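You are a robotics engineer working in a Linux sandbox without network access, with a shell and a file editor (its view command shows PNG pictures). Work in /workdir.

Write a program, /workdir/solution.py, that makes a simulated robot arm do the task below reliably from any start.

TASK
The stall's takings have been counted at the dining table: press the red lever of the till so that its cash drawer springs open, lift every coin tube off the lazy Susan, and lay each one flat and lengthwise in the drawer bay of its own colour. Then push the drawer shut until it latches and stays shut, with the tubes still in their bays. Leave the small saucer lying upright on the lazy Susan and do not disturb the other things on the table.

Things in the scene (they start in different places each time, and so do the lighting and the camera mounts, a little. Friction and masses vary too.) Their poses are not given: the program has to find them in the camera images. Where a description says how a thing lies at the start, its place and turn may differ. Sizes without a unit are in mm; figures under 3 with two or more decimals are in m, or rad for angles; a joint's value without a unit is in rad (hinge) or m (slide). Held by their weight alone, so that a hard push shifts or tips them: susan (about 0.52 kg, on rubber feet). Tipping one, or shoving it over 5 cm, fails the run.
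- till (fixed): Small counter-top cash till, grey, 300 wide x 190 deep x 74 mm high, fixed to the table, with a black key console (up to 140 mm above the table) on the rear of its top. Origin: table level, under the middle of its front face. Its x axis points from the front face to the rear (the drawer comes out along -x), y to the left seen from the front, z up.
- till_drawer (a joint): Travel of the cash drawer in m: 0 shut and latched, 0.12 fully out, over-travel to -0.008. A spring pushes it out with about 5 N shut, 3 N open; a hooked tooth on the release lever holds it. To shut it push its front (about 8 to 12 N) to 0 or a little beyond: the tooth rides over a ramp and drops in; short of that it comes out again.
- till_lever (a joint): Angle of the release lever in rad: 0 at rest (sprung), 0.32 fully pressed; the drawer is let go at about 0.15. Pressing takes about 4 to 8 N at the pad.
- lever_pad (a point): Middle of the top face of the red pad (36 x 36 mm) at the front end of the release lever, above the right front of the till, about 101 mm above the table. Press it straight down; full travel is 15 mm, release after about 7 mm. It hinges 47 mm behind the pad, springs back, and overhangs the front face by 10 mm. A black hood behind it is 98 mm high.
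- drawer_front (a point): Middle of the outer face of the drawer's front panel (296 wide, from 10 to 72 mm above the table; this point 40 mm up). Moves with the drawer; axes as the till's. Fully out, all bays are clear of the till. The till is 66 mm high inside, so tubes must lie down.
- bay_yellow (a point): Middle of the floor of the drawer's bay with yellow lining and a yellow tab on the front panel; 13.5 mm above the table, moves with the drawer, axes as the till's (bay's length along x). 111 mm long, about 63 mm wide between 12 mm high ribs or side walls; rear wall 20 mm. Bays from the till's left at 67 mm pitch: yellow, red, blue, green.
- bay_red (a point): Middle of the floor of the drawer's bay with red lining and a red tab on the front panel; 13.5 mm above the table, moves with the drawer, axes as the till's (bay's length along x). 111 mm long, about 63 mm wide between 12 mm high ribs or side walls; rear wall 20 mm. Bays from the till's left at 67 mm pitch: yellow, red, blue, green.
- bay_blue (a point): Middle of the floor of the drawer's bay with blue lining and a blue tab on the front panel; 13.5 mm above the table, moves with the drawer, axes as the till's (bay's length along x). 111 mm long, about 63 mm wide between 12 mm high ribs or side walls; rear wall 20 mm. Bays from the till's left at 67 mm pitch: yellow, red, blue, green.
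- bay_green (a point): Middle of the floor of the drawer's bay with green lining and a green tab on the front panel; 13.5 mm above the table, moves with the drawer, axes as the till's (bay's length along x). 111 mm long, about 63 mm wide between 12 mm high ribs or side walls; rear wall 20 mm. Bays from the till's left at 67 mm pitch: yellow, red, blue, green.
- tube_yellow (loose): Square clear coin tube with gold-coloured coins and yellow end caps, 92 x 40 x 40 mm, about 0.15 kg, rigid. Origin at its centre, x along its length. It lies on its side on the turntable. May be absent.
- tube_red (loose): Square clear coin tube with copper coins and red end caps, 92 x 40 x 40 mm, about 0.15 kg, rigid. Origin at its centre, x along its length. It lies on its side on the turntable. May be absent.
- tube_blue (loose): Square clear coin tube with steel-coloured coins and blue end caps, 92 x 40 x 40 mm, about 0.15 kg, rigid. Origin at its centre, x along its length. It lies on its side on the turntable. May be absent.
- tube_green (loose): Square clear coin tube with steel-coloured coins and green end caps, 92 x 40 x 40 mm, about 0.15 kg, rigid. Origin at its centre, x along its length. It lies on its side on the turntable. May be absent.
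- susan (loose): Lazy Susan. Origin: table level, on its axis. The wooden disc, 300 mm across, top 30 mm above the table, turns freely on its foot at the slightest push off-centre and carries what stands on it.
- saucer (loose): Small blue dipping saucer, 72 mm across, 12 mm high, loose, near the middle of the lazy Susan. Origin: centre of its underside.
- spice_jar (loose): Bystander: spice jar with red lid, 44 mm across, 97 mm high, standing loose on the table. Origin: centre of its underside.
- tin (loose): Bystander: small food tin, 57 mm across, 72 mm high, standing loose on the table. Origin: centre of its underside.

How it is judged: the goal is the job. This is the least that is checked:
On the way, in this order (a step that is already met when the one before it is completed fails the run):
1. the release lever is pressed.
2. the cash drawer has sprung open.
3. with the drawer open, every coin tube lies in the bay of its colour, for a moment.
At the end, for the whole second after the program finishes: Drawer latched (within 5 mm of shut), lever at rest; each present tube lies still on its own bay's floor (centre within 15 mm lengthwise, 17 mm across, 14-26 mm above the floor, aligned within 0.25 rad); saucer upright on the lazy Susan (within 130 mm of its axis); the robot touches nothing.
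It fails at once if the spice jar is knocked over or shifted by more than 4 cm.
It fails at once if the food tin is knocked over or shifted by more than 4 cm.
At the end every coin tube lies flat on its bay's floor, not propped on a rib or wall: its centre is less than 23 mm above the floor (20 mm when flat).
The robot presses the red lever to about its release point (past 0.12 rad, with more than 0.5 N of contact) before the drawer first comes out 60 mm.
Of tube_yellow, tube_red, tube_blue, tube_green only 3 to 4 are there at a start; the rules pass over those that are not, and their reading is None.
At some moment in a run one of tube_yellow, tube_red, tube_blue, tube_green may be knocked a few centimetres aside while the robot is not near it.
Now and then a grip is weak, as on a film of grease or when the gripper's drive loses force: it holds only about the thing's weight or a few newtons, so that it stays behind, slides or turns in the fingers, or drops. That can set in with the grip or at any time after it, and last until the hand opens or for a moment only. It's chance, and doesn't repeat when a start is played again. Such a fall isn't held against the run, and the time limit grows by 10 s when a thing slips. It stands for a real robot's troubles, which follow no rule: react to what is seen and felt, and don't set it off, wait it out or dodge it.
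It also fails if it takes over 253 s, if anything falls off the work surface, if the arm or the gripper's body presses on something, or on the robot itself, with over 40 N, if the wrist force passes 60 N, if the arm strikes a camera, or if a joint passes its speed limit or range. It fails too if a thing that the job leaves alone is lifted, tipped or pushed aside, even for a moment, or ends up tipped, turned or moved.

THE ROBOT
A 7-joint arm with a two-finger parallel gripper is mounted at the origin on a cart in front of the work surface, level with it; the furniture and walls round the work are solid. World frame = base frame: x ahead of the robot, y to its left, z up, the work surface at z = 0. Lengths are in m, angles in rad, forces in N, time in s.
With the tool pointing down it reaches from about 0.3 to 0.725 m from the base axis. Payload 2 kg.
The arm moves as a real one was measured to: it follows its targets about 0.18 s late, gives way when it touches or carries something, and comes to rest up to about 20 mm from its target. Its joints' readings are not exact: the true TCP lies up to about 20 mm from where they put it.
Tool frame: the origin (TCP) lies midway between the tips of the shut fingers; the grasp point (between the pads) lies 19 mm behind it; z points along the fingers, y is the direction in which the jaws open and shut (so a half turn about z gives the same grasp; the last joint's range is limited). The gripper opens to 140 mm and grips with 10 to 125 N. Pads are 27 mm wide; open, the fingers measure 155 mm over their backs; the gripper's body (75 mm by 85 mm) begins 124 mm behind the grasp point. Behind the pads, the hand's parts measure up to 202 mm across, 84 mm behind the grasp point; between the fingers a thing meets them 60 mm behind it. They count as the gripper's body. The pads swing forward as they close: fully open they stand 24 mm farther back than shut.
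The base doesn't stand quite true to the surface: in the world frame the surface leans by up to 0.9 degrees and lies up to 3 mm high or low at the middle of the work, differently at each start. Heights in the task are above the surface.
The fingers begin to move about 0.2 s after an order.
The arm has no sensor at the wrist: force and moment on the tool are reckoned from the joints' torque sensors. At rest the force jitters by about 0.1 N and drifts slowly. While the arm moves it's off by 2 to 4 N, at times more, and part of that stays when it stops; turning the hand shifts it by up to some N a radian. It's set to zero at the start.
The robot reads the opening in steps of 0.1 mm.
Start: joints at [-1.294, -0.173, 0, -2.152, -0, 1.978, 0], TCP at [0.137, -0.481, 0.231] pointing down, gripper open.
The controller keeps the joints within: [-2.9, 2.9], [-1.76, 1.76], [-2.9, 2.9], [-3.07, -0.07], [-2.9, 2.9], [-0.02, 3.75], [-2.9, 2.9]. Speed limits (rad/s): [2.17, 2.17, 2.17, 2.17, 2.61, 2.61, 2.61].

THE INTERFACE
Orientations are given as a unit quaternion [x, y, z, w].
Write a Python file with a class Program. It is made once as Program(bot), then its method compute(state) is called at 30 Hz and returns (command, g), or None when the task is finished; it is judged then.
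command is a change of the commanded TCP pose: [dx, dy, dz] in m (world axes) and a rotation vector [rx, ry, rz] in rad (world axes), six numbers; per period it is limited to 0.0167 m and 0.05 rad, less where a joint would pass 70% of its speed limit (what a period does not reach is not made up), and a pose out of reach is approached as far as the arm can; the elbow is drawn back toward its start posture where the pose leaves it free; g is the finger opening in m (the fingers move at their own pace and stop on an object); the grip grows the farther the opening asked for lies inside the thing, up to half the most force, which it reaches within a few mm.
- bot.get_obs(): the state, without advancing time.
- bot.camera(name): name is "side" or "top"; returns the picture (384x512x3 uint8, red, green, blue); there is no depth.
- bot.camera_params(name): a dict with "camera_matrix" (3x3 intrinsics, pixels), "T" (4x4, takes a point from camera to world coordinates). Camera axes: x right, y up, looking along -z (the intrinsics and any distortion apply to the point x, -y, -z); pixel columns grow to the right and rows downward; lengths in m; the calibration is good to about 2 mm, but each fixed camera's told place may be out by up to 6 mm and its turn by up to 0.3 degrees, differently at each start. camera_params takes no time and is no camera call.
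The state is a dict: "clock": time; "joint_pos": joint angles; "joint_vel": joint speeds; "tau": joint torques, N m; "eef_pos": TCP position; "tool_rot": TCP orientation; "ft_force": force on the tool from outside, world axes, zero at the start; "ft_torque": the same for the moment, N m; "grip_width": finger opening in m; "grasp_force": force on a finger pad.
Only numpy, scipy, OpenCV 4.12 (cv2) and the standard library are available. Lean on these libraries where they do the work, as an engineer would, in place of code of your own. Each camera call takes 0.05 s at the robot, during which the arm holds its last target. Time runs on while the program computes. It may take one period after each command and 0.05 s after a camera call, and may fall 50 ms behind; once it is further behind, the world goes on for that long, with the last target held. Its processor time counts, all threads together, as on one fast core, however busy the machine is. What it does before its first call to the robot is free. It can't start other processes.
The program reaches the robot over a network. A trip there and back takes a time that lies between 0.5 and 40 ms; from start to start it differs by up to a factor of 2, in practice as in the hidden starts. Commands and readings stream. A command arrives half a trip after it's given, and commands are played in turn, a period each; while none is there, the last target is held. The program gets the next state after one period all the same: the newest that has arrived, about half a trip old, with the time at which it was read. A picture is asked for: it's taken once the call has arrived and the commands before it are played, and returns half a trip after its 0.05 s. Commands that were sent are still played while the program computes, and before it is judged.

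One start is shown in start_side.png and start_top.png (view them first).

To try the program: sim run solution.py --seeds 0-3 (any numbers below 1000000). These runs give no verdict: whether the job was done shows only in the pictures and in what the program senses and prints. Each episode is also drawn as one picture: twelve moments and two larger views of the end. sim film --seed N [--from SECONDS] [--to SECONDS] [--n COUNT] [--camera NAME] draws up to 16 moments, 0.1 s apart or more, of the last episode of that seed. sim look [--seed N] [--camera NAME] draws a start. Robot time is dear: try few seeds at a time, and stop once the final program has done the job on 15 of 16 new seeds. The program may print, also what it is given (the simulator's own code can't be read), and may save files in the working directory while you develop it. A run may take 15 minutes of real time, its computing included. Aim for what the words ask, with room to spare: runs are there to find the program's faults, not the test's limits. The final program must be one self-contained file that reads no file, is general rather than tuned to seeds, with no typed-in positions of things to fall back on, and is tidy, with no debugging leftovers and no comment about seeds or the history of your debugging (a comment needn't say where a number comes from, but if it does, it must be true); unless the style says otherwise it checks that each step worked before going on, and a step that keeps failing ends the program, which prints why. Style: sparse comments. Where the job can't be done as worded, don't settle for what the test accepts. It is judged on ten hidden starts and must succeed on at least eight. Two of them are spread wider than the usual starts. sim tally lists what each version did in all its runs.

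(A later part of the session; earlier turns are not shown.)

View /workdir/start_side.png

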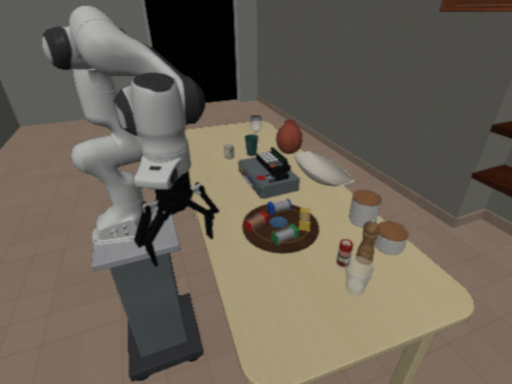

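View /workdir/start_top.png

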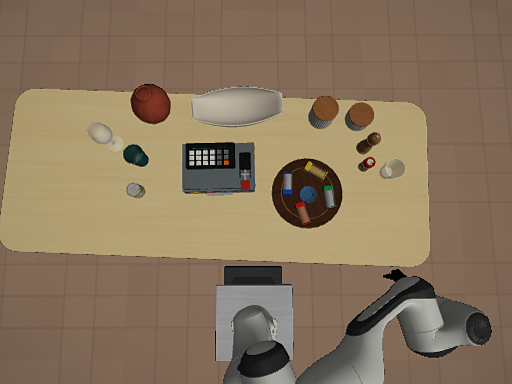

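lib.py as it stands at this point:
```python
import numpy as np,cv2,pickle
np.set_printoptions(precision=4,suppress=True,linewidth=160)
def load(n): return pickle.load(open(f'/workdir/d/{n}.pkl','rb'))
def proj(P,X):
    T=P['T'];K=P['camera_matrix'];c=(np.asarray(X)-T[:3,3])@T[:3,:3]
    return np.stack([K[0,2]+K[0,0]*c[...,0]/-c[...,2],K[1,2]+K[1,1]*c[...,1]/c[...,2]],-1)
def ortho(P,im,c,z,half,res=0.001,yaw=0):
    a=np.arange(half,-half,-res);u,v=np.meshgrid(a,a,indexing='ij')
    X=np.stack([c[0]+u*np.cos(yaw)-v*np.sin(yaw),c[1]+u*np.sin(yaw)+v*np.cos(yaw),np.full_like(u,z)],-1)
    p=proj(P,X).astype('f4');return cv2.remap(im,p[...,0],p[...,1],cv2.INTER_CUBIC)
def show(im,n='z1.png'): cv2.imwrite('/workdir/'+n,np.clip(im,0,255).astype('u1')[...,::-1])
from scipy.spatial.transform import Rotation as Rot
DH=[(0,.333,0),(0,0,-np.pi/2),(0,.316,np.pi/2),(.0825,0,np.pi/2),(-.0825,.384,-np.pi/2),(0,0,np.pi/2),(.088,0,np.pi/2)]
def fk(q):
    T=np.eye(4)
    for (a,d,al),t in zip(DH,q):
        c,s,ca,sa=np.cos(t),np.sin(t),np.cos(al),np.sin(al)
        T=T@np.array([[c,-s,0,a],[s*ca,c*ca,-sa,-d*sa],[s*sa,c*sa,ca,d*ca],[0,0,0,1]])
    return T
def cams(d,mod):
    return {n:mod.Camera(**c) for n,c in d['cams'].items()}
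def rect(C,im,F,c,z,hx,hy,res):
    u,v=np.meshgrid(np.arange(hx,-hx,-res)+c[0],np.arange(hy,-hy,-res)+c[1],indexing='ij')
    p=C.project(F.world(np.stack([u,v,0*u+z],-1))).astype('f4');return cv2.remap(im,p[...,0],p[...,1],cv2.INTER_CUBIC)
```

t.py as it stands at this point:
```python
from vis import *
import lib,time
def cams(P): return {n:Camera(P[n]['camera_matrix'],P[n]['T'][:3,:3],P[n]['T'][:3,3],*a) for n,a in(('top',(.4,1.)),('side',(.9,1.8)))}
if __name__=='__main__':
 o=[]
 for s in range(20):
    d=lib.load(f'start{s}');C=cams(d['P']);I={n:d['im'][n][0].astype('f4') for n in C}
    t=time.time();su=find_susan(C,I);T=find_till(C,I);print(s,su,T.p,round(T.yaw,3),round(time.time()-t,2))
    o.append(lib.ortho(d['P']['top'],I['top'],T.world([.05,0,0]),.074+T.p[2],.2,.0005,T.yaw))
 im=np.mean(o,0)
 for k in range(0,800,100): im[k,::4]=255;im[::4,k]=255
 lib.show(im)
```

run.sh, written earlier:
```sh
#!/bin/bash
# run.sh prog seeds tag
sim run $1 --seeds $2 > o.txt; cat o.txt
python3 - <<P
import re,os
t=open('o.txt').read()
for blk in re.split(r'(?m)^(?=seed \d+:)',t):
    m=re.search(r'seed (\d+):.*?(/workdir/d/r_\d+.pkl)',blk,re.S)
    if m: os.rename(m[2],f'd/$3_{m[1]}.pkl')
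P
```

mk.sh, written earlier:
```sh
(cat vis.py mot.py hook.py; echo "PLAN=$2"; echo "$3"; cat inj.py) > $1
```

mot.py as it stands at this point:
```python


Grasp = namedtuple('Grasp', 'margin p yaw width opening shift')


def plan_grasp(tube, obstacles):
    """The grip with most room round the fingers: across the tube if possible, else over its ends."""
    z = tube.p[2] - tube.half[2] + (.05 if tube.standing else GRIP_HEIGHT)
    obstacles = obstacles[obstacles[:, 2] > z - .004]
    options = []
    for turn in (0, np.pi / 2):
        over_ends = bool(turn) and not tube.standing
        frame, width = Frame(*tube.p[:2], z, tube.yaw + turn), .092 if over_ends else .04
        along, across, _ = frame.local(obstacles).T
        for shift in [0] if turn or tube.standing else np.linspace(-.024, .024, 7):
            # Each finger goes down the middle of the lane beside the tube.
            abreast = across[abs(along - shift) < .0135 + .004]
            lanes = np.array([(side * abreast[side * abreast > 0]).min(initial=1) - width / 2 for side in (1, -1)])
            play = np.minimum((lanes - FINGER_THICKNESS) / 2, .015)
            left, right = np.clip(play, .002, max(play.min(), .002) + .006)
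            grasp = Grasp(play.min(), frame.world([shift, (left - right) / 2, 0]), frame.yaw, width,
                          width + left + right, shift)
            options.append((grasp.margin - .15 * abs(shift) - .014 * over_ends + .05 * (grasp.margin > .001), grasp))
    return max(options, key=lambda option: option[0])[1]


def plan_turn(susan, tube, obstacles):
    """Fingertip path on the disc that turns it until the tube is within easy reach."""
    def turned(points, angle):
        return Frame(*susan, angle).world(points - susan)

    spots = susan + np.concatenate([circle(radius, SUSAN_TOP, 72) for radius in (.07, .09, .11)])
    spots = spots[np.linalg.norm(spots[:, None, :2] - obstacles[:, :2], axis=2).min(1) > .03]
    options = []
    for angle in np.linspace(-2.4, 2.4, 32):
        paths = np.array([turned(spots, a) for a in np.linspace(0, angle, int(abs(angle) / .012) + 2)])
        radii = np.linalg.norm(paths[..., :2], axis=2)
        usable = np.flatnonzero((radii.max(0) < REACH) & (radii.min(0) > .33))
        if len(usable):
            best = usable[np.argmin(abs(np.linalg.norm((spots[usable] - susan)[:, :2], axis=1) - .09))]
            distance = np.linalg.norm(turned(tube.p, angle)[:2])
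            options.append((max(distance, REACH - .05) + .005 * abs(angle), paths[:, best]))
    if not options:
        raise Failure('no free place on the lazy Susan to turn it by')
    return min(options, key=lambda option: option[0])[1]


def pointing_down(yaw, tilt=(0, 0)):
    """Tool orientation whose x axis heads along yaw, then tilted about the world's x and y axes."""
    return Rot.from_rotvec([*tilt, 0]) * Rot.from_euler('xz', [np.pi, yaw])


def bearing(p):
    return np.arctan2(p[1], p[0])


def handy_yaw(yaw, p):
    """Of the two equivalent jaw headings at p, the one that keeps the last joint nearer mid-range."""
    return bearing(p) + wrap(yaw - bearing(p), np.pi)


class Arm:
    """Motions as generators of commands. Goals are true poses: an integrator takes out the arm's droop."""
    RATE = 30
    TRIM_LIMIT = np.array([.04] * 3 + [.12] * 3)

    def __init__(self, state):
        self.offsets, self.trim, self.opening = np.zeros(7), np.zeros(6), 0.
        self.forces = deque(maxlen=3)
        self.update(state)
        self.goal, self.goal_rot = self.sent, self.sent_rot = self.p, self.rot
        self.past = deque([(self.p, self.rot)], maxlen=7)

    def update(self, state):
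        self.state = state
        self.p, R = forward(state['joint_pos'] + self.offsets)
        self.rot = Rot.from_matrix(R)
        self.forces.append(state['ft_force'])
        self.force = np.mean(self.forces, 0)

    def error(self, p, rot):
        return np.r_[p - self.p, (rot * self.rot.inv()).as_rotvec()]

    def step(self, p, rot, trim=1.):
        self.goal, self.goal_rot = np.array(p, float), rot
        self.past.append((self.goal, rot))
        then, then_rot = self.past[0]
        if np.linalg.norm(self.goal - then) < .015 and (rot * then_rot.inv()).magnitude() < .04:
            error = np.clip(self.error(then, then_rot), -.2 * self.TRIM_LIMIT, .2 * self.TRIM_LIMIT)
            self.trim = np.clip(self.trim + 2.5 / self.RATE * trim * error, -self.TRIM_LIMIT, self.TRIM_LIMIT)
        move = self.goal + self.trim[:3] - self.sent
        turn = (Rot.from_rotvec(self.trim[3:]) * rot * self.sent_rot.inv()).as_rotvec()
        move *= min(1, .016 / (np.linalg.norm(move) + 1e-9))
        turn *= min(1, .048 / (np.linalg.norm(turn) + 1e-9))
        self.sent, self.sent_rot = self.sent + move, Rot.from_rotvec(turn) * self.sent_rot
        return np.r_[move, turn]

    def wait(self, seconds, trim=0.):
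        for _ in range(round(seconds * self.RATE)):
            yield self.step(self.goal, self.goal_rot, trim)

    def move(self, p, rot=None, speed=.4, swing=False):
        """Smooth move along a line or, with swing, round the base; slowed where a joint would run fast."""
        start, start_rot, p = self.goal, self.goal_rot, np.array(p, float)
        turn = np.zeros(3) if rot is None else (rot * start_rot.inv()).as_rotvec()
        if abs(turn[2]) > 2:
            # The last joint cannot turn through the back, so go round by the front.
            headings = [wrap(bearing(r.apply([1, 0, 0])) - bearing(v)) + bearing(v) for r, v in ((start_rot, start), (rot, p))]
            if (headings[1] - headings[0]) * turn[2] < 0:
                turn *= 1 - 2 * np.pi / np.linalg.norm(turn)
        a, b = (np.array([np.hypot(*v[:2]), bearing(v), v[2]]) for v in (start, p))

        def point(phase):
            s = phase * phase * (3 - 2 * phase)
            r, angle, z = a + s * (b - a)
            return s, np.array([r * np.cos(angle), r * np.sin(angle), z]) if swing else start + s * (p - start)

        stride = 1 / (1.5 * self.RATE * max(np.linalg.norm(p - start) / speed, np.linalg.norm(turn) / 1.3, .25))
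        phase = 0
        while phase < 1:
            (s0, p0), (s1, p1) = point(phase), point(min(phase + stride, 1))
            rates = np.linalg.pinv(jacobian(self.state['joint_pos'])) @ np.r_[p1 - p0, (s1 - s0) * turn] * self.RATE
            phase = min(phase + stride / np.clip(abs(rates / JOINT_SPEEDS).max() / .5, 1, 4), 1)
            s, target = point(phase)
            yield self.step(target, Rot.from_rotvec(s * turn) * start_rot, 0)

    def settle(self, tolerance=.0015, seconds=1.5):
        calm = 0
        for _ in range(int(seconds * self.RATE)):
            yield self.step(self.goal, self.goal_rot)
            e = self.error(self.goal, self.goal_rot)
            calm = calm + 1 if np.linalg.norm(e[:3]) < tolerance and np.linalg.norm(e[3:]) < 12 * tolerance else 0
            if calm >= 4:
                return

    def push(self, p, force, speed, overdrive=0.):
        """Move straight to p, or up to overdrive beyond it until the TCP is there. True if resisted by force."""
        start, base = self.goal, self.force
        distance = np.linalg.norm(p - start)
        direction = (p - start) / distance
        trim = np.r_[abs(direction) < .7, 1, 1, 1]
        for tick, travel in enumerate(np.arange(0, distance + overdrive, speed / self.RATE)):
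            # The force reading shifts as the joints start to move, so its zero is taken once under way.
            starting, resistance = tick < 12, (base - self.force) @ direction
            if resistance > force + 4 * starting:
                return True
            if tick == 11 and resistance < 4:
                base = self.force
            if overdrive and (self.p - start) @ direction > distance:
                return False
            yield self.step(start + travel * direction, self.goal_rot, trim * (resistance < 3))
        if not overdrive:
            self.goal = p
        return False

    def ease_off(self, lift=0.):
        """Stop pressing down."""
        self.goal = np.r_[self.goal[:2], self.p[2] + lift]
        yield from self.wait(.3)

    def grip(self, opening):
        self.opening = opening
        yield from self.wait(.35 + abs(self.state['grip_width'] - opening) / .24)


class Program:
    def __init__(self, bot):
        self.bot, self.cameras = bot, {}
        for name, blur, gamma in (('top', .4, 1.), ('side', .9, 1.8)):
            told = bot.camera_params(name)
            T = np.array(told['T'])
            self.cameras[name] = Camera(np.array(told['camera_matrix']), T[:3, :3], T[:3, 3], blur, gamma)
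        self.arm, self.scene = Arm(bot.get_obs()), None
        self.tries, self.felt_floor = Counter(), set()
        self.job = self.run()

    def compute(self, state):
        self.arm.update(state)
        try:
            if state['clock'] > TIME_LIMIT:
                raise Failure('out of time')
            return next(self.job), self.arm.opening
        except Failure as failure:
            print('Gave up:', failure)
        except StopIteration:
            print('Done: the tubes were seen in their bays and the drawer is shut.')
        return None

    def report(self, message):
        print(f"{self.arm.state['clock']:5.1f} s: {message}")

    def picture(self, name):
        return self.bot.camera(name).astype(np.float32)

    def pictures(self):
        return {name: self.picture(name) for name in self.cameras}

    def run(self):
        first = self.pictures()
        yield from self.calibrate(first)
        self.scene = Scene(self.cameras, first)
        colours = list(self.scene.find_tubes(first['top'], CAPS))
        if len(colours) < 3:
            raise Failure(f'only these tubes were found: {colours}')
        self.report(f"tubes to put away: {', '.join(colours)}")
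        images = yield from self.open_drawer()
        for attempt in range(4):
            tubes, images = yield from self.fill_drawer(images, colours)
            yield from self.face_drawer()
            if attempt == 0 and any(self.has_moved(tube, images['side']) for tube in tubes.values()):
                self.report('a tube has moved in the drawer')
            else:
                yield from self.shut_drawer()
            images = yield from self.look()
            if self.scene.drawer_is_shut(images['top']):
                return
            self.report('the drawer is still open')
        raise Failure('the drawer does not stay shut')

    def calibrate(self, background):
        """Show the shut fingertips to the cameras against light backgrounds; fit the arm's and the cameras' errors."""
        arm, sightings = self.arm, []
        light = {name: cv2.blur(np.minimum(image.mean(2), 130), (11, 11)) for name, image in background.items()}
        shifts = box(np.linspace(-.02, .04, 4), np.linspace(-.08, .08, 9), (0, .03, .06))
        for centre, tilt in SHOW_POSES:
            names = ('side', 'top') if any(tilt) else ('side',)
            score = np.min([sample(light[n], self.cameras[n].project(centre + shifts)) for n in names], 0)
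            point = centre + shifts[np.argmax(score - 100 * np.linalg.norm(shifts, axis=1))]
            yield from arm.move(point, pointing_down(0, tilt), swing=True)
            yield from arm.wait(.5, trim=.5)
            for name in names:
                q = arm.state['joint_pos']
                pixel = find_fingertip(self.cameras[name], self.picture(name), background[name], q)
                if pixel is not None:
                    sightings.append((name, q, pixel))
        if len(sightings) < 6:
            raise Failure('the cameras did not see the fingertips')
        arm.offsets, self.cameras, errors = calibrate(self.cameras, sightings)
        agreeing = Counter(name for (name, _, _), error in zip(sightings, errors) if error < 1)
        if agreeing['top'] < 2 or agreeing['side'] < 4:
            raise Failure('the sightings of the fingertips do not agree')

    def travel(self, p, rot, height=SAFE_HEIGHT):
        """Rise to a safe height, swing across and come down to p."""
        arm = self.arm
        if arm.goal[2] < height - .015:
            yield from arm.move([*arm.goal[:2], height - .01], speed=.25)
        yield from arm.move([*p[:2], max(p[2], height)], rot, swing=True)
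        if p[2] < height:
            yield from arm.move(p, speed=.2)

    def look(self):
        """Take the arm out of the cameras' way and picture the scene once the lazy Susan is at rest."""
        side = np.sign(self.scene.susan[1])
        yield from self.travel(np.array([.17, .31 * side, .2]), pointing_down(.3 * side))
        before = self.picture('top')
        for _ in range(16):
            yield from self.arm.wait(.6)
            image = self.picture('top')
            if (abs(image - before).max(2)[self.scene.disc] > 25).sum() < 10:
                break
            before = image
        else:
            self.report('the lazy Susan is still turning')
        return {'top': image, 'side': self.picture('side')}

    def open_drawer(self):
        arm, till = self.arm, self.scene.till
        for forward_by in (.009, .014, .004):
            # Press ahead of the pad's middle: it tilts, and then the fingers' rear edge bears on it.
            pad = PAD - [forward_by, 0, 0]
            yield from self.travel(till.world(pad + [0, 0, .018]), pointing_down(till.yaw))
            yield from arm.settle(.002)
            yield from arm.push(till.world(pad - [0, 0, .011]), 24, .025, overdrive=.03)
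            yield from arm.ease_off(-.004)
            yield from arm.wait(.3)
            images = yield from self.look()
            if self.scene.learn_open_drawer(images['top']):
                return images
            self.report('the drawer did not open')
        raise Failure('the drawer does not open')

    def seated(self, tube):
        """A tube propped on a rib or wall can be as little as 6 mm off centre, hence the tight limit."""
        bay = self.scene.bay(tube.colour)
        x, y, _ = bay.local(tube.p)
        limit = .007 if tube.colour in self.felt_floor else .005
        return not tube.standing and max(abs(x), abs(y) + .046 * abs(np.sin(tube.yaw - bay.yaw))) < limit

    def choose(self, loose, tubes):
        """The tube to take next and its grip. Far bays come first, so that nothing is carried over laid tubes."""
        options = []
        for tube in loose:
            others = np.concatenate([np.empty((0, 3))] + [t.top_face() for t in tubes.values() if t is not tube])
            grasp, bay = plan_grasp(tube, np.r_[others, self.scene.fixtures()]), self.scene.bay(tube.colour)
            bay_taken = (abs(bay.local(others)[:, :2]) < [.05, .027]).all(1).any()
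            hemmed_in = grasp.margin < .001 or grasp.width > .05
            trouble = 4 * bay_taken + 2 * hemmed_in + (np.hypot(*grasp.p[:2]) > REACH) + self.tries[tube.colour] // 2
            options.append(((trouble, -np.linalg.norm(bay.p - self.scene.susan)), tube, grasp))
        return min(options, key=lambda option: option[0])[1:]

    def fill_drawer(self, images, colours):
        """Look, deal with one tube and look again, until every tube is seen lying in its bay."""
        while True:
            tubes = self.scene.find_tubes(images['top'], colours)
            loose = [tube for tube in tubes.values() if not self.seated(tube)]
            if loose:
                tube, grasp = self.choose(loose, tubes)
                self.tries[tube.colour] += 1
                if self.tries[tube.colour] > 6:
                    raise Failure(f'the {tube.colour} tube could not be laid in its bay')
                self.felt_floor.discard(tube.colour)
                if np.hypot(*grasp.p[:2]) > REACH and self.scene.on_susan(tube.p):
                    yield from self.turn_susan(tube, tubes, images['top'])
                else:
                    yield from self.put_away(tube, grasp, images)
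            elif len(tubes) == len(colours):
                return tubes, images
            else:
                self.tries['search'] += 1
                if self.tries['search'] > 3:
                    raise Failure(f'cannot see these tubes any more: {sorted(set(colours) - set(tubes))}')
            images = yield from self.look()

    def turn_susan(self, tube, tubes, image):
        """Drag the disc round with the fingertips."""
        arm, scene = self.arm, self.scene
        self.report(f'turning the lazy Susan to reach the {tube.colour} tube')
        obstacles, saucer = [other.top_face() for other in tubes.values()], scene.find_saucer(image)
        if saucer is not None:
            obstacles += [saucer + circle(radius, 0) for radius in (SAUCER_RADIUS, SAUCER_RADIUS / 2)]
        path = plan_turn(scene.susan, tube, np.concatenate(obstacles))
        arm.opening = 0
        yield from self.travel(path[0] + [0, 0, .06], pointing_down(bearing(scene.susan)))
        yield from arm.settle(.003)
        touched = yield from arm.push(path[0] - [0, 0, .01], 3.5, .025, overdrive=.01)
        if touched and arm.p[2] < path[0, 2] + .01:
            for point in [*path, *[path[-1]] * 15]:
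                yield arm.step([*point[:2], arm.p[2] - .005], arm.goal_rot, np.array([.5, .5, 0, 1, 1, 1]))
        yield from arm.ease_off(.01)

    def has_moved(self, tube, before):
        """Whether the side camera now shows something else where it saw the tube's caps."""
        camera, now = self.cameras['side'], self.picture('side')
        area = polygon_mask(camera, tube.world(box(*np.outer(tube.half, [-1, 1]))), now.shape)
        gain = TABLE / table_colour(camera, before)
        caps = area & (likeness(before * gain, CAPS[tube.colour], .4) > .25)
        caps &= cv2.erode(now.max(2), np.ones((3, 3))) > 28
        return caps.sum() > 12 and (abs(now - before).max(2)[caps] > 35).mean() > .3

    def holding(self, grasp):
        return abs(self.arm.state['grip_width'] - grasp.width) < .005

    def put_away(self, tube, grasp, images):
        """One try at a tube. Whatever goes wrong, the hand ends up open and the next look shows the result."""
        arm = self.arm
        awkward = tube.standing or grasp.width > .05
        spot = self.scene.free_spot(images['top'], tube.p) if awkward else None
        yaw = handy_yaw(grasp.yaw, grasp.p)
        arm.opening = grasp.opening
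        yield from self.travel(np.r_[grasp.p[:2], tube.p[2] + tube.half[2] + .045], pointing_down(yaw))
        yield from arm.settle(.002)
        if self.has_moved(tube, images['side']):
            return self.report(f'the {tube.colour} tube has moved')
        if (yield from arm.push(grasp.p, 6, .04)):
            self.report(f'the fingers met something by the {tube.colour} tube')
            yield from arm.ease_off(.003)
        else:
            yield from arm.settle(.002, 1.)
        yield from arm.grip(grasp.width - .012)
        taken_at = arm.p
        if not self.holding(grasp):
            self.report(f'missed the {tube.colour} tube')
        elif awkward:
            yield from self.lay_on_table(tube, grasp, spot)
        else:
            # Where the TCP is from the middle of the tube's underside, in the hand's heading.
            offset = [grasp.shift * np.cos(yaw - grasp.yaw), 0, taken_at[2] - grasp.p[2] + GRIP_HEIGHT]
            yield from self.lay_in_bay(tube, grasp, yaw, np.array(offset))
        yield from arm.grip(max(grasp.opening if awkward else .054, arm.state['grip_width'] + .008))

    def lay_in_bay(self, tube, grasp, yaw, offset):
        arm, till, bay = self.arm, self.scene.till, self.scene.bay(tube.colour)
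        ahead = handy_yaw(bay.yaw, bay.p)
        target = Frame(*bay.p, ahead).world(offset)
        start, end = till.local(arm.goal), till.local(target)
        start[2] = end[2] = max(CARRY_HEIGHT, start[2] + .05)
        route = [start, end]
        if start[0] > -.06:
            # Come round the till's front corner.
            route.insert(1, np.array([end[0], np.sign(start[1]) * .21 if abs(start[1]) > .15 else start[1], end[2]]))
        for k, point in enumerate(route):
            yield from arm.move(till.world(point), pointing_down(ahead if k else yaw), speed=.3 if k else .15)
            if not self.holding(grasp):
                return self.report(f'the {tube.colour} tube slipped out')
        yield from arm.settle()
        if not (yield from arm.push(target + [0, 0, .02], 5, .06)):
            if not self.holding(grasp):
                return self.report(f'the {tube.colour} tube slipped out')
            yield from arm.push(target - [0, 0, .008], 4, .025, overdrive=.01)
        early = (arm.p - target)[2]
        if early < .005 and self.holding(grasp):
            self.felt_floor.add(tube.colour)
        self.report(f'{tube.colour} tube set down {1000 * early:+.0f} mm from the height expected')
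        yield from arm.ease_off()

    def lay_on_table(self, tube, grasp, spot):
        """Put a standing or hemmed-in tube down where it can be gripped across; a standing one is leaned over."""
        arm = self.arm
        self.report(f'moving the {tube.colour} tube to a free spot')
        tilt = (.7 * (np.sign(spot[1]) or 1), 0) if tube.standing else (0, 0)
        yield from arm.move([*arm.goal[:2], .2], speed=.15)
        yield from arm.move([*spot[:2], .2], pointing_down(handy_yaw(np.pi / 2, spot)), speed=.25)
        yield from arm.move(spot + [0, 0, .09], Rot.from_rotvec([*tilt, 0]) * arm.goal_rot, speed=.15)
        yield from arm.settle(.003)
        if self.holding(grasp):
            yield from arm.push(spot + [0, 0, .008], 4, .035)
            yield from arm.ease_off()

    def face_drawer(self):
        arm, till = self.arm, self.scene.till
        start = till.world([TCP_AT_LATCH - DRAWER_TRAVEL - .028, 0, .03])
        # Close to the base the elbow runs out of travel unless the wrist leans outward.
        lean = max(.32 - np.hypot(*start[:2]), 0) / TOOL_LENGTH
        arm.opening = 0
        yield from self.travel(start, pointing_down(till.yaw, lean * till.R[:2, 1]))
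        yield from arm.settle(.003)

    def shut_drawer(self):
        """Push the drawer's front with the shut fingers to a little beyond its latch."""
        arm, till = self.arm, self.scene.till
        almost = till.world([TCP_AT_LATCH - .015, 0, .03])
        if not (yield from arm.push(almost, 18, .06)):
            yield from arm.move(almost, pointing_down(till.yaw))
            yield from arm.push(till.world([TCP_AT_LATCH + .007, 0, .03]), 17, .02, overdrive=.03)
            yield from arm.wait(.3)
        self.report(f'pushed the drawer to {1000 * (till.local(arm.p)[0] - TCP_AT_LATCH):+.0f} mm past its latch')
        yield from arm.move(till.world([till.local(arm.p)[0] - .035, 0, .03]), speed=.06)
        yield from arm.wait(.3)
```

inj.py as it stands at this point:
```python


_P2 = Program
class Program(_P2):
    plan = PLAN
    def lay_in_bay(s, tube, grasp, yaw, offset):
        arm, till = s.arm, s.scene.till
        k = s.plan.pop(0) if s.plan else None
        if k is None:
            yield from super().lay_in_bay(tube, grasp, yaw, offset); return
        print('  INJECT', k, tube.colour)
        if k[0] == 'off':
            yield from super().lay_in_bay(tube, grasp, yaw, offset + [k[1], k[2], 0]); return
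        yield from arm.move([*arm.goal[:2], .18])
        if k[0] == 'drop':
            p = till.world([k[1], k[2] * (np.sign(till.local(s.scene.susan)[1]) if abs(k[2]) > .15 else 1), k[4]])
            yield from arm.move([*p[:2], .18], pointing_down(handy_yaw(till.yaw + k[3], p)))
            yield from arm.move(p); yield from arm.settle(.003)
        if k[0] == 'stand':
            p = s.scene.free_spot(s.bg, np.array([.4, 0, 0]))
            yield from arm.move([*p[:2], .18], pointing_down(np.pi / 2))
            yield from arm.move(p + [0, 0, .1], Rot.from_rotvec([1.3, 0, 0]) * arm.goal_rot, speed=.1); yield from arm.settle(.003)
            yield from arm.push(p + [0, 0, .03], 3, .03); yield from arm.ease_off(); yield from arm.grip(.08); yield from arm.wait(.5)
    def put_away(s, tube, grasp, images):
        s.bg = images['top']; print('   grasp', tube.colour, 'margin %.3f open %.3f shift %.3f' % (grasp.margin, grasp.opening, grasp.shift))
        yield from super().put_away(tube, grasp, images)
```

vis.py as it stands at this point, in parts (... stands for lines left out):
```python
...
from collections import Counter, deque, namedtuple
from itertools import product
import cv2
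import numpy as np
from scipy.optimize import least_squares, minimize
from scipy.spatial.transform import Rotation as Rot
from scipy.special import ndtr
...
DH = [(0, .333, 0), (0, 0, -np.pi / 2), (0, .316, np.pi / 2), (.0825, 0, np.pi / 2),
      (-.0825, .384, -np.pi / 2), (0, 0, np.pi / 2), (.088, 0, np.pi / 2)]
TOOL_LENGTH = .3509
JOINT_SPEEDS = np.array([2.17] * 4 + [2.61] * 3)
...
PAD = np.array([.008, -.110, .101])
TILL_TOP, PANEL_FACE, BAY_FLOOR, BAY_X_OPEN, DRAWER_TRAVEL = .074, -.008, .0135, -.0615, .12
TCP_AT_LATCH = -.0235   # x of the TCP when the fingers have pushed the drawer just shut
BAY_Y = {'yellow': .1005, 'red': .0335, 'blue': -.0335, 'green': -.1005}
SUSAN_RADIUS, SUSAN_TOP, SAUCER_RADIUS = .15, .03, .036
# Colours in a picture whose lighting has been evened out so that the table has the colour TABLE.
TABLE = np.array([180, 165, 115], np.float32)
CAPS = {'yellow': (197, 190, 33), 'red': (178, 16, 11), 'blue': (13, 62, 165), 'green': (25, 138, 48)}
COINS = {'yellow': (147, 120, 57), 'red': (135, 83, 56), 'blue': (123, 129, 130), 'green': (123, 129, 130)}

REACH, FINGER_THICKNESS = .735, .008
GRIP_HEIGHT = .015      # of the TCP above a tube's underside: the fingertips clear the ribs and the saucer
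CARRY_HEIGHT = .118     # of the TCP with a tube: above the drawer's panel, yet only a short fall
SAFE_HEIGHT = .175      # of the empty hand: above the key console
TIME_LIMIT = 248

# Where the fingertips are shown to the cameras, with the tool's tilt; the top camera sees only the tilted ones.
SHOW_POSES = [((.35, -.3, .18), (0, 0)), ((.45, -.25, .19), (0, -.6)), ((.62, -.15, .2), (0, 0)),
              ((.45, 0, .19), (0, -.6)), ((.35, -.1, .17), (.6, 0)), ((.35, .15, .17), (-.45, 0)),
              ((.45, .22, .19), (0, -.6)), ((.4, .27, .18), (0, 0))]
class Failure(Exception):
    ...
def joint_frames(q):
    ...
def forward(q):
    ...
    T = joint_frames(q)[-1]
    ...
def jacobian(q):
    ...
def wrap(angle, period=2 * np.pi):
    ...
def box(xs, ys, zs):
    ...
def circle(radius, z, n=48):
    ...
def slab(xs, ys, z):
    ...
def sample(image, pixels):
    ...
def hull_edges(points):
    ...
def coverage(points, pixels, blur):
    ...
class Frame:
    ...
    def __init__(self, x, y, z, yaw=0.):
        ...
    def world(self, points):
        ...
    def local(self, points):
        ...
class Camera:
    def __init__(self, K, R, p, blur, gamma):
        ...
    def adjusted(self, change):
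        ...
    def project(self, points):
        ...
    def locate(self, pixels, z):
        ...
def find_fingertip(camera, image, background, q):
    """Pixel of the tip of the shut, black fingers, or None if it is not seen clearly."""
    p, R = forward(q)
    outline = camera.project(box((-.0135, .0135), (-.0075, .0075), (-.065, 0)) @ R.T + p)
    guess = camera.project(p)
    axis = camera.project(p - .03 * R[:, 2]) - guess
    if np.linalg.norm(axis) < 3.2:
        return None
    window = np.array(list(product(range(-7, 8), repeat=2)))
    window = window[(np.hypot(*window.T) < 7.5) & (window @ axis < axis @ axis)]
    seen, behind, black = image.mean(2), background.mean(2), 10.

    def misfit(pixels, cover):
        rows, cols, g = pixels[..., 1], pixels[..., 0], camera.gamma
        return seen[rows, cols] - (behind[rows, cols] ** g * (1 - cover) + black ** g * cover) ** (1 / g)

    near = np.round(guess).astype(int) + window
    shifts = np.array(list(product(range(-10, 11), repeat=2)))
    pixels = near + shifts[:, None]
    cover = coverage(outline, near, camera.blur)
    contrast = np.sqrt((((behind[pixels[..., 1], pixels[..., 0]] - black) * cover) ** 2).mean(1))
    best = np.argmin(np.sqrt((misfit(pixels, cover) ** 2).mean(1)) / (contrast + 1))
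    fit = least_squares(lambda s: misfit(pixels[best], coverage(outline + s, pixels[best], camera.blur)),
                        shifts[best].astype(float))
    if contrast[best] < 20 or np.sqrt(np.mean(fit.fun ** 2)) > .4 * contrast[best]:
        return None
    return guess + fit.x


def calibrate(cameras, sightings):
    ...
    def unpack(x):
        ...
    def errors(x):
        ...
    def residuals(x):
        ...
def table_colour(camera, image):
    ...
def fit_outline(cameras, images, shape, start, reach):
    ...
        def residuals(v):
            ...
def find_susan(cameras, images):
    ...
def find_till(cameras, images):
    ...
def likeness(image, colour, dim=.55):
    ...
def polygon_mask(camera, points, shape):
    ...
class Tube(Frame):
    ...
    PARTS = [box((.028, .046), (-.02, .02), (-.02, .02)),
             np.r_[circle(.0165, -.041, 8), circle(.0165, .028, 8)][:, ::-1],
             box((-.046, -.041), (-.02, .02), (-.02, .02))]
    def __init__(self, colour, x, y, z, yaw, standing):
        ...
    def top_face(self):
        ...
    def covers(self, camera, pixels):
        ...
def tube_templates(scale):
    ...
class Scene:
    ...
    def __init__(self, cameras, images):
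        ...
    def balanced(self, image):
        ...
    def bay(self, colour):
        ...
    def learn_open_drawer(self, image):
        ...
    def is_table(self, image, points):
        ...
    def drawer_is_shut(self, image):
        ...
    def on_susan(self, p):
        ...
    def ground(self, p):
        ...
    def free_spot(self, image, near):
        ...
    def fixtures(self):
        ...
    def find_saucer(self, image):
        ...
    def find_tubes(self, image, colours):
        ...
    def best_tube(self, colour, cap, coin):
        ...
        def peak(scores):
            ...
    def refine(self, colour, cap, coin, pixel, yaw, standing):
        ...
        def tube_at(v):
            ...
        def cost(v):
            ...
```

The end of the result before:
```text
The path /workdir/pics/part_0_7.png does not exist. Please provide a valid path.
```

```bash
cd /workdir; cat > t.py <<'E'
from lib import *
import vis
for name in('i1_7','i1_8','i2_13','i1_3'):
    d=load(name);L=[l for l in d['log'] if l['clock']>16];A=[];Y=[]
    Q=np.array([l['joint_pos'] for l in L]);T=np.array([l['clock'] for l in L]);V=np.array([l['joint_vel'] for l in L])
    from scipy.ndimage import uniform_filter1d as uf
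    V=uf(V,5,axis=0)
    for i,l in enumerate(L):
        if np.linalg.norm(l['err'][:3])>.03 or (abs(V[i])>.006).sum()<3 or 'shut' in l['what'] or 'open_d' in l['what']: continue
        J=vis.jacobian(l['joint_pos']);w=np.array([1,1,1,.3,.3,.3])[:,None]
        A.append(w*np.c_[J*np.tanh(V[i]/.005),J*V[i],np.eye(6)]);Y.append(w[:,0]*(l['err']+l['trim']))
    A=np.concatenate(A);Y=np.concatenate(Y);x=vis.least_squares(lambda x:A@x-Y,np.zeros(20),jac=lambda x:A,loss='soft_l1',f_scale=.002).x
    print(name,x[:7],x[7:14],x[14:],np.median(abs(A@x-Y).reshape(-1,6),0),np.median(abs(A[:,7:]@x[7:]-Y).reshape(-1,6),0))
E
python3 t.py
```

```text
i1_7 [0.0119 0.007  0.0029 0.0009 0.024  0.016  0.0259] [ 0.1151  0.1397  0.1097  0.175  -0.02    0.1985  0.1318] [ 0.0071 -0.0053  0.0061 -0.0166 -0.0121  0.0051] [0.0026 0.0024 0.0028 0.0029 0.002  0.0019] [0.0043 0.0065 0.0047 0.0054 0.0029 0.0039]
i1_8 [-0.0009  0.0012 -0.0021  0.0039  0.0165  0.0192  0.0202] [ 0.1583  0.1689  0.121   0.2038 -0.0469  0.2219  0.1238] [ 0.0074 -0.0067  0.0043 -0.016  -0.0107  0.001 ] [0.0048 0.002  0.0031 0.0029 0.0024 0.0015] [0.0058 0.0042 0.0029 0.0041 0.0039 0.003 ]
i2_13 [0.0028 0.0005 0.0077 0.0012 0.0124 0.0159 0.0171] [ 0.1125  0.1904  0.0633  0.2194 -0.005   0.2427  0.1436] [ 0.0051 -0.0058  0.006  -0.0146 -0.0131  0.0038] [0.0049 0.0029 0.0025 0.0026 0.0019 0.0021] [0.006  0.0041 0.0021 0.0033 0.0039 0.0033]
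i1_3 [ 0.0053  0.0056 -0.001   0.0014  0.0223  0.0147  0.0236] [ 0.1074  0.1453  0.1123  0.1683 -0.0728  0.1951  0.1017] [ 0.0073 -0.0041  0.0055 -0.0124 -0.0151  0.0066] [0.0017 0.0024 0.0031 0.0033 0.0016 0.0018] [0.0028 0.0048 0.0042 0.0055 0.0035 0.0036]
```

```bash
cd /workdir; python3 - <<'E'
t=open('mot.py').read()
def R(a,b):
    global t
    assert a in t,a
    t=t.replace(a,b)
a=t.index("    def step(");b=t.index("    def wait(")
t=t[:a]+'''    def step(self, p, rot, trim=1.):
        self.goal, self.goal_rot = np.array(p, float), rot
        self.past.append((self.goal, rot))
        then, then_rot = self.past[0]
        if np.linalg.norm(self.goal - then) < .015 and (rot * then_rot.inv()).magnitude() < .04:
            error = np.clip(self.error(then, then_rot), -.2 * self.TRIM_LIMIT, .2 * self.TRIM_LIMIT)
            self.trim = np.clip(self.trim + 2.5 / self.RATE * trim * error, -self.TRIM_LIMIT, self.TRIM_LIMIT)
        wanted = shifted((self.goal, rot), self.trim)

        # Friction holds the wrist joints back, so each is led in the direction it is going.
        joint_moves = self.inverse @ difference(wanted, self.wanted)
        self.lead = np.clip(self.lead + 3 * joint_moves, -self.DEAD_BAND, self.DEAD_BAND)
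        command = difference(shifted(wanted, self.jacobian @ self.lead), self.sent)
        command[:3] *= min(1, .016 / (np.linalg.norm(command[:3]) + 1e-9))
        command[3:] *= min(1, .048 / (np.linalg.norm(command[3:]) + 1e-9))
        self.wanted, self.sent = wanted, shifted(self.sent, command)
        return command

'''+t[b:]
R("""        self.goal, self.goal_rot = self.sent, self.sent_rot = self.p, self.rot
""","""        self.goal, self.goal_rot = self.wanted = self.sent = self.p, self.rot
""")
R("self.offsets, self.trim, self.opening = np.zeros(7), np.zeros(6), 0.","self.offsets, self.lead, self.trim, self.opening = np.zeros(7), np.zeros(7), np.zeros(6), 0.")
R("""        self.forces.append(""","""        self.jacobian = jacobian(state['joint_pos'])
        self.inverse = np.linalg.pinv(self.jacobian)
        self.forces.append(""")
R("np.linalg.pinv(jacobian(self.state['joint_pos'])) @","self.inverse @")
R("        return np.r_[p - self.p, (rot * self.rot.inv()).as_rotvec()]","        return difference((p, rot), (self.p, self.rot))")
R("    TRIM_LIMIT = np.array([.04] * 3 + [.12] * 3)\n","    TRIM_LIMIT = np.array([.04] * 3 + [.12] * 3)\n    DEAD_BAND = np.array([0, 0, 0, 0, .012, .013, .014])\n")
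R("class Arm:",'''def shifted(pose, twist):
    return pose[0] + twist[:3], Rot.from_rotvec(twist[3:]) * pose[1]


def difference(a, b):
    return np.r_[a[0] - b[0], (a[1] * b[1].inv()).as_rotvec()]


class Arm:''')
open('mot.py','w').write(t)
E
cat vis.py mot.py hook.py > dev.py; cat >> dev.py <<'E'
_P3=Program
class Program(_P3):
    def run(s):
        arm=s.arm
        def watch(g):
            m=0
            for c in g:
                m=max(m,np.linalg.norm((arm.p-arm.goal)[:2])); yield c
            return round(m*1e3,1)
        D=Arm.DEAD_BAND
        for k in (0,1):
            arm.DEAD_BAND=D*k
            for p,yaw in(((.36,-.3),0),((.62,-.15),1),((.38,.1),0),((.55,.3),-.5),((.48,-.1),0)):
                yield from arm.move([*p,.26],pointing_down(yaw),swing=True)
                t=arm.state['clock']; yield from arm.settle(); t=arm.state['clock']-t;e=arm.error(arm.goal,arm.goal_rot)
                a=yield from watch(arm.push(np.r_[p,.18],10,.05)); yield from arm.settle()
                b=yield from watch(arm.move([*p,.25],speed=.15))
                print(k,p,'settle %.1f'%t,(e*1e3).round(1),'down',a,'up',b)
E
./run.sh dev.py 1 ff
```

```text
seed 1: ran (56.98 s)
  peaks (forces smoothed over 0.04 s; joint_speed as a share of its limit): {'wrist_N': 2.57, 'joint_speed': 0.55}
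  printed:
    0 (0.36, -0.3) settle 0.9 [ 0.7 -0.1 -0.5  0.2  0.1 -5.6] down 10.9 up 8.4
    0 (0.62, -0.15) settle 1.5 [-1.7  1.1 -1.   1.1 -2.  -1. ] down 6.3 up 7.9
    0 (0.38, 0.1) settle 1.5 [ 2.6 -1.4  1.1 -7.6  1.6  2. ] down 5.5 up 8.8
    0 (0.55, 0.3) settle 1.5 [-3.2 -0.2 -1.2  7.   2.5  9. ] down 6.4 up 11.4
    0 (0.48, -0.1) settle 1.0 [ 1.1 -0.1  0.3 -1.9 -0.3 -6.1] down 3.8 up 8.2
    1 (0.36, -0.3) settle 1.0 [ 0.6 -0.1 -0.4  0.7  0.2 -0.2] down 4.6 up 1.8
    1 (0.62, -0.15) settle 1.5 [-2.  -1.7 -1.1 -2.4  0.7 -0.1] down 3.3 up 1.7
    1 (0.38, 0.1) settle 1.5 [ 2.   0.2  1.8 -0.8  0.5  8.6] down 2.9 up 2.1
    1 (0.55, 0.3) settle 1.5 [-2.3 -1.2 -0.1 -0.9 -1.1  0.3] down 2.6 up 0.8
    1 (0.48, -0.1) settle 1.0 [ 0.8  0.1  0.5  0.3  0.6 -4.7] down 3.9 up 1.7
    Done: the tubes were seen in their bays and the drawer is shut.
    /workdir/d/r_1799216032623386.pkl
seed 1 drawn, picture: /workdir/pics/film_36_1.png
1 run
```

```bash
cd /workdir; python3 - <<'E'
t=open('mot.py').read()
def R(a,b):
    global t
    assert a in t,a
    t=t.replace(a,b)
a=t.index("    def has_moved");b=t.index("    def lay_on_table")
t=t[:a]+'''    def hand_mask(self, shape):
        """What the hand and wrist may hide from the side camera."""
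        hand = np.r_[box((-.025, .025), (-.07, .07), [.008]), box((-.04, .04), (-.11, .11), [-.07])]
        wrist = np.r_[circle(.07, -.13, 8), circle(.14, -.25, 8), circle(.2, -.45, 8)]
        return np.any([polygon_mask(self.cameras['side'], self.arm.rot.apply(part) + self.arm.p, shape)
                       for part in (hand, wrist)], 0)

    def has_moved(self, tubes, view):
        """Whether the side camera shows a change at these tubes, or on the disc they lie on, since the view."""
        now = self.picture('side')
        regions = [tube.world(box(*np.outer(tube.half, [-1, 1]))) for tube in tubes]
        if any(self.scene.on_susan(tube.p) for tube in tubes):
            regions.append(self.scene.susan + np.r_[circle(SUSAN_RADIUS, SUSAN_TOP), circle(SUSAN_RADIUS, .07)])
        area = np.any([polygon_mask(self.cameras['side'], region, now.shape) for region in regions], 0)
        area &= ~view.hidden & ~self.hand_mask(now.shape)
        self.report(f'DBG moved {(abs(now - view.side).max(2)[area] > 28).sum()} of {area.sum()}')
        return (abs(now - view.side).max(2)[area] > 28).sum() > 20

    def holding(self, grasp):
        """A tube that was propped up is caught across its corners, so it may seem wider."""
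        return -.006 < self.arm.state['grip_width'] - grasp.width < .012

    def put_away(self, tube, grasp, view):
        """One try at a tube. Whatever goes wrong, the hand ends up open and the next look shows the result."""
        arm, yaw = self.arm, handy_yaw(grasp.yaw, grasp.p)
        arm.opening = grasp.opening
        yield from self.travel(np.r_[grasp.p[:2], tube.p[2] + tube.half[2] + .04], pointing_down(yaw))
        yield from arm.settle(.002)
        if self.has_moved([tube], view):
            self.tries[tube.colour] -= .5
            return self.report(f'something has moved by the {tube.colour} tube')
        if (yield from arm.push(grasp.p, 6, .04)):
            self.report(f'the fingers met something by the {tube.colour} tube')
            yield from arm.ease_off(.003)
        else:
            yield from arm.settle(.002, 1.)
        yield from arm.grip(grasp.width - .012)
        if not self.holding(grasp):
            self.report(f'missed the {tube.colour} tube')
        elif tube.standing or grasp.width > .05:
            yield from self.lay_on_table(tube, grasp, view)
        else:
            yield from self.lay_in_bay(tube, grasp, yaw, view)
        yield from arm.grip(max(grasp.width + .014, arm.state['grip_width'] + .008))

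    def lay_in_bay(self, tube, grasp, yaw, view):
        arm, till, bay = self.arm, self.scene.till, self.scene.bay(tube.colour)
        ahead = handy_yaw(bay.yaw, bay.p)
        in_hand = [grasp.shift * np.cos(yaw - grasp.yaw), 0, arm.p[2] - grasp.p[2] + GRIP_HEIGHT]
        target = Frame(*bay.p, ahead).world(in_hand)
        # The way down is between the drawer's front panel and the overhanging lever.
        above = target + till.R @ [-.0015, 0, .02]
        start, end = till.local(arm.goal), till.local(above)
        from_drawer = abs(start[1]) < .15 and -.125 < start[0] < 0
        start[2] = end[2] = max(CARRY_HEIGHT, start[2] + .05, in_hand[2] + .105)
        route = [start, end]
        if start[0] > -.06 and abs(start[1]) > .15:
            route.insert(1, [end[0], np.sign(start[1]) * .21, end[2]])  # round the till's front corner
        for k, point in enumerate(route):
            yield from arm.move(till.world(point), pointing_down(ahead if k else yaw), speed=.3 if k else .15)
            if not self.holding(grasp):
                return self.report(f'the {tube.colour} tube slipped out')
        yield from arm.settle(.002)
        if not (yield from arm.push(above, 5, .055)) and self.holding(grasp):
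            yield from arm.push(target - [0, 0, .008], 4, .025, overdrive=.01)
        if not self.holding(grasp):
            return self.report(f'the {tube.colour} tube slipped out')
        early = (arm.p - target)[2]
        self.report(f'the {tube.colour} tube touched down {1000 * early:+.0f} mm from the height expected')
        yield from arm.ease_off()
        if early < .005:
            self.felt_floor.add(tube.colour)
        elif early > (.01 if from_drawer else .03):
            yield from self.lay_on_table(tube, grasp, view)

'''+t[b:]
R('''    def lay_on_table(self, tube, grasp, spot):
        """Put a standing or hemmed-in tube down where it can be gripped across; a standing one is leaned over."""
        arm = self.arm
''','''    def lay_on_table(self, tube, grasp, view):
        """Put an awkwardly held tube down where it can be gripped afresh; a standing one is leaned over."""
        arm = self.arm
        spot = self.scene.free_spot(view.top, arm.p)
''')
R("""            yield from arm.push(spot + [0, 0, .008], 4, .035)
            yield from arm.ease_off()
""","""            yield from arm.push(spot + [0, 0, .008], 4, .035)
            yield from arm.ease_off()
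        yield from arm.grip(grasp.width + .035)
""")
R("        yield from arm.grip(max(grasp.width + .014, arm.state['grip_width'] + .008))\n","        if arm.opening < grasp.width:\n            yield from arm.grip(max(grasp.width + .014, arm.state['grip_width'] + .008))\n")
R("        return {'top': image, 'side': self.picture('side')}","        return View(image, self.picture('side'), self.hand_mask(image.shape))")
R("Grasp = namedtuple(","View = namedtuple('View', 'top side hidden')\nGrasp = namedtuple(")
R("any(self.has_moved(tube, images['side']) for tube in tubes.values())","self.has_moved(list(tubes.values()), images)")
a=t.index("        images = yield from self.open_drawer()")
t=t[:a]+t[a:].replace("images['top']","view.top").replace("images","view")
open('mot.py','w').write(t)
t=open('vis.py').read()
R("CARRY_HEIGHT = .118     # of the TCP with a tube: above the drawer's panel, yet only a short fall","CARRY_HEIGHT = .13      # of the TCP with a tube: above the lever, yet only a short fall")
R("""    seen, behind, black = image.mean(2), background.mean(2), 10.

    def misfit(pixels, cover):""","""    seen, behind = image.mean(2), background.mean(2)

    def misfit(pixels, cover, black=15.):""")
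R("black ** g * cover","abs(black) ** g * cover")
R("- black) * cover) ** 2)","- 15) * cover) ** 2)")
R("""    fit = least_squares(lambda s: misfit(pixels[best], coverage(outline + s, pixels[best], camera.blur)),
                        shifts[best].astype(float))""","""    fit = least_squares(lambda s: misfit(pixels[best], coverage(outline + s[:2], pixels[best], camera.blur), s[2]),
                        [*shifts[best], 15.])""")
R("return guess + fit.x","return guess + fit.x[:2]")
open('vis.py','w').write(t)
t=open('inj.py').read()
t=t.replace("def lay_in_bay(s, tube, grasp, yaw, offset)","def lay_in_bay(s, tube, grasp, yaw, view)").replace("yaw, offset); return","yaw, view); return").replace("images['top']","images.top")
t=t.replace("yield from super().lay_in_bay(tube, grasp, yaw, offset + [k[1], k[2], 0]); return","b = s.scene.bay; s.scene.bay = lambda c: Frame(*b(c).world([k[1], k[2], 0]), b(c).yaw + (k[3] if len(k) > 3 else 0)); yield from super().lay_in_bay(tube, grasp, yaw, view); del s.scene.bay; return")
open('inj.py','w').write(t)
E
bash mk.sh dev.py "[]" ""; ./run.sh dev.py 20-23 b
```

```text
seed 20: ran (97.6 s, 2.76 s of it while the program computed)
  peaks (forces smoothed over 0.04 s; joint_speed as a share of its limit): {'wrist_N': 19.3, 'joint_speed': 0.58}
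  printed:
          y [ 200.6 -548.3] 1.11 s111 c0.37| b [  86.  -487.8] 0.68 s135 c0.31| g [  38.9 -336.9] 1.34 s137 c0.27|
     13.6 s: tubes to put away: yellow, blue, green
          y [ 201.1 -548.4] 1.12 s112 c0.38| b [  86.5 -487.8] 0.68 s136 c0.31| g [  39.4 -336.9] 1.34 s137 c0.27|
       grasp yellow margin 0.015 open 0.070 shift 0.000
     26.7 s: DBG moved 0 of 2869
     38.0 s: the yellow tube touched down -4 mm from the height expected
          y [ 2.6 -0.8] 0.03 s127 c0.46| b [  86.3 -487.5] 0.67 s136 c0.31| g [  39.6 -336.6] 1.33 s137 c0.26|
       grasp blue margin 0.015 open 0.070 shift 0.016
     46.5 s: DBG moved 5 of 1903
     57.0 s: the blue tube touched down -3 mm from the height expected
          y [ 2.7 -0.9] 0.03 s127 c0.46| b [1.3 0.3] -0.03 s124 c0.17| g [  39.3 -338.5] 1.36 s136 c0.26|
       grasp green margin 0.015 open 0.070 shift 0.000
     65.7 s: DBG moved 0 of 2398
     75.8 s: the green tube touched down -1 mm from the height expected
          y [ 2.4 -0.8] 0.03 s126 c0.46| b [1.5 0.3] -0.03 s124 c0.18| g [-0.2 -1. ] 0.00 s130 c0.27|
     84.7 s: DBG moved 0 of 355
     90.3 s: pushed the drawer to +9 mm past its latch
    Done: the tubes were seen in their bays and the drawer is shut.
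    /workdir/d/r_1799216182877987.pkl
seed 21: ran (133.89 s, 4.73 s of it while the program computed)
  peaks (forces smoothed over 0.04 s; joint_speed as a share of its limit): {'wrist_N': 18.43, 'joint_speed': 0.56}
  printed:
          y [ -96.6 -655.6] -1.06 s96 c0.33| r [  59.1 -531.5] -1.01 s113 c0.23| b [  10.3 -356.3] -0.20 s127 c0.35| g [-109.3 -354. ] 0.30 s131 c0.40|
     14.0 s: tubes to put away: yellow, red, blue, green
          y [ -96.1 -655.7] -1.07 s97 c0.34| r [  59.7 -531.3] -1.01 s114 c0.23| b [  10.8 -356.3] -0.20 s128 c0.35| g [-108.6 -354.1] 0.29 s131 c0.40|
       grasp yellow margin 0.015 open 0.070 shift 0.000
     27.7 s: DBG moved 4 of 2583
     38.6 s: the yellow tube touched down -2 mm from the height expected
          y [ 8.6 -8.6] -0.03 s104 c0.33| r [  60.1 -530.5] -1.01 s116 c0.24| b [   9.4 -355.7] -0.18 s129 c0.38| g [-109. -355.] 0.31 s131 c0.40|
       grasp yellow margin 0.015 open 0.070 shift 0.000
     49.0 s: DBG moved 0 of 182
     57.0 s: the yellow tube touched down +0 mm from the height expected
          y [-1.   0.7] 0.03 s107 c0.36| r [  59.9 -530.5] -1.01 s117 c0.24| b [   9.4 -355.7] -0.18 s129 c0.38| g [-108.9 -355.1] 0.31 s132 c0.41|
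       grasp red margin 0.015 open 0.070 shift 0.000
     66.3 s: DBG moved 0 of 3661
     76.5 s: the red tube touched down -0 mm from the height expected
          y [-0.9  0.7] 0.03 s108 c0.36| r [-1.4  1.1] -0.01 s125 c0.32| b [   9.9 -356. ] -0.20 s128 c0.33| g [-108.7 -354.9] 0.30 s133 c0.42|
       grasp blue margin 0.015 open 0.070 shift 0.000
     85.3 s: DBG moved 0 of 3831
     94.7 s: the blue tube touched down -0 mm from the height expected
          y [-1.   0.5] 0.03 s109 c0.37| r [-1.4  0.9] -0.01 s124 c0.30| b [-0.5  1.2] -0.01 s129 c0.34| g [-108.3 -353. ] 0.27 s134 c0.40|
       grasp green margin 0.015 open 0.070 shift 0.000
    102.8 s: DBG moved 1 of 3138
    111.9 s: the green tube touched down -2 mm from the height expected
          y [-0.6  0.6] 0.03 s111 c0.39| r [-1.5  1.1] -0.01 s125 c0.31| b [-0.5  1.3] -0.00 s129 c0.34| g [0.9 0.9] 0.03 s127 c0.30|
    121.0 s: DBG moved 0 of 568
    126.6 s: pushed the drawer to +10 mm past its latch
    Done: the tubes were seen in their bays and the drawer is shut.
    /workdir/d/r_1799216222261848.pkl
seed 22: ran (96.2 s, 3.08 s of it while the program computed)
  peaks (forces smoothed over 0.04 s; joint_speed as a share of its limit): {'wrist_N': 19.21, 'joint_speed': 0.64}
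  printed:
          y [-85.4 270.7] -1.19 s116 c0.42| b [ 44.8 353.6] 0.35 s135 c0.35| g [ 72.3 550.5] 0.71 s138 c0.33|
     13.9 s: tubes to put away: yellow, blue, green
          y [-85.3 270.7] -1.20 s117 c0.42| b [ 45.3 353.5] 0.35 s135 c0.35| g [ 72.6 550.5] 0.71 s138 c0.33|
       grasp green margin 0.015 open 0.070 shift 0.000
     28.9 s: DBG moved 0 of 1500
     39.8 s: the green tube touched down -0 mm from the height expected
          y [-85.2 270.8] -1.19 s118 c0.43| b [ 45.3 353.5] 0.35 s135 c0.35| g [-0.7 -0. ] -0.03 s130 c0.29|
       grasp blue margin 0.015 open 0.070 shift 0.000
     47.9 s: DBG moved 0 of 1228
     57.4 s: the blue tube touched down -1 mm from the height expected
          y [-84.6 269.3] -1.19 s120 c0.46| b [-0.8  0.1] 0.00 s126 c0.29| g [-0.6 -0.1] -0.04 s130 c0.29|
       grasp yellow margin 0.015 open 0.070 shift 0.000
     65.9 s: DBG moved 0 of 1214
     75.5 s: the yellow tube touched down -2 mm from the height expected
          y [-0.7  0.2] -0.00 s108 c0.45| b [-0.8  0.1] 0.00 s127 c0.31| g [-0.5  0.1] -0.02 s130 c0.30|
     83.7 s: DBG moved 0 of 787
     89.3 s: pushed the drawer to +10 mm past its latch
    Done: the tubes were seen in their bays and the drawer is shut.
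    /workdir/d/r_1799216181298559.pkl
seed 23: ran (115.32 s, 4.01 s of it while the program computed)
  peaks (forces smoothed over 0.04 s; joint_speed as a share of its limit): {'wrist_N': 18.93, 'joint_speed': 0.61}
  printed:
          y [ 121.3 -543.9] 0.70 s120 c0.55| r [ 146.7 -657.6] 0.61 s135 c0.42| b [  43.7 -505.2] -1.40 s158 c0.52| g [ 210.5 -415.8] 1.24 s138 c0.40|
     14.0 s: tubes to put away: yellow, red, blue, green
          y [ 121.6 -543.9] 0.70 s121 c0.56| r [ 146.9 -657.6] 0.61 s136 c0.44| b [  44.  -505.2] -1.41 s159 c0.52| g [ 210.8 -415.8] 1.24 s139 c0.40|
       grasp yellow margin 0.015 open 0.070 shift 0.000
     27.2 s: DBG moved 0 of 4027
     37.5 s: the yellow tube touched down -3 mm from the height expected
          y [-0.5  3.8] 0.00 s103 c0.30| r [  67.6 -647.8] -0.17 s135 c0.35| b [  64.1 -443.3] 0.97 s151 c0.52| g [ 172.3 -485.6] 0.47 s138 c0.37|
       grasp red margin 0.015 open 0.070 shift 0.000
     45.6 s: DBG moved 0 of 2896
     56.5 s: the red tube touched down -3 mm from the height expected
          y [-0.4  3.8] 0.01 s104 c0.30| r [0.1 1.4] -0.02 s109 c0.18| b [  63.5 -444.3] 0.98 s151 c0.51| g [ 172.8 -484.9] 0.49 s141 c0.40|
       grasp blue margin 0.015 open 0.070 shift 0.000
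     65.2 s: DBG moved 0 of 3776
     74.9 s: the blue tube touched down -2 mm from the height expected
          y [-0.4  3.7] 0.01 s104 c0.30| r [0.2 1.5] -0.03 s109 c0.18| b [0.7 1.4] 0.03 s125 c0.28| g [ 172.6 -485.2] 0.48 s141 c0.41|
       grasp green margin 0.015 open 0.070 shift 0.000
     83.5 s: DBG moved 0 of 3166
     93.7 s: the green tube touched down -3 mm from the height expected
          y [-0.5  3.8] 0.00 s105 c0.31| r [0.1 1.4] -0.03 s110 c0.20| b [0.5 1.4] 0.03 s126 c0.29| g [0.6 1.2] -0.02 s125 c0.22|
    102.4 s: DBG moved 0 of 575
    108.0 s: pushed the drawer to +10 mm past its latch
    Done: the tubes were seen in their bays and the drawer is shut.
    /workdir/d/r_1799216203762676.pkl
seed 20 drawn, picture: /workdir/pics/film_40_20.png
seed 21 drawn, picture: /workdir/pics/film_40_21.png
seed 22 drawn, picture: /workdir/pics/film_40_22.png
seed 23 drawn, picture: /workdir/pics/film_40_23.png
4 run
```

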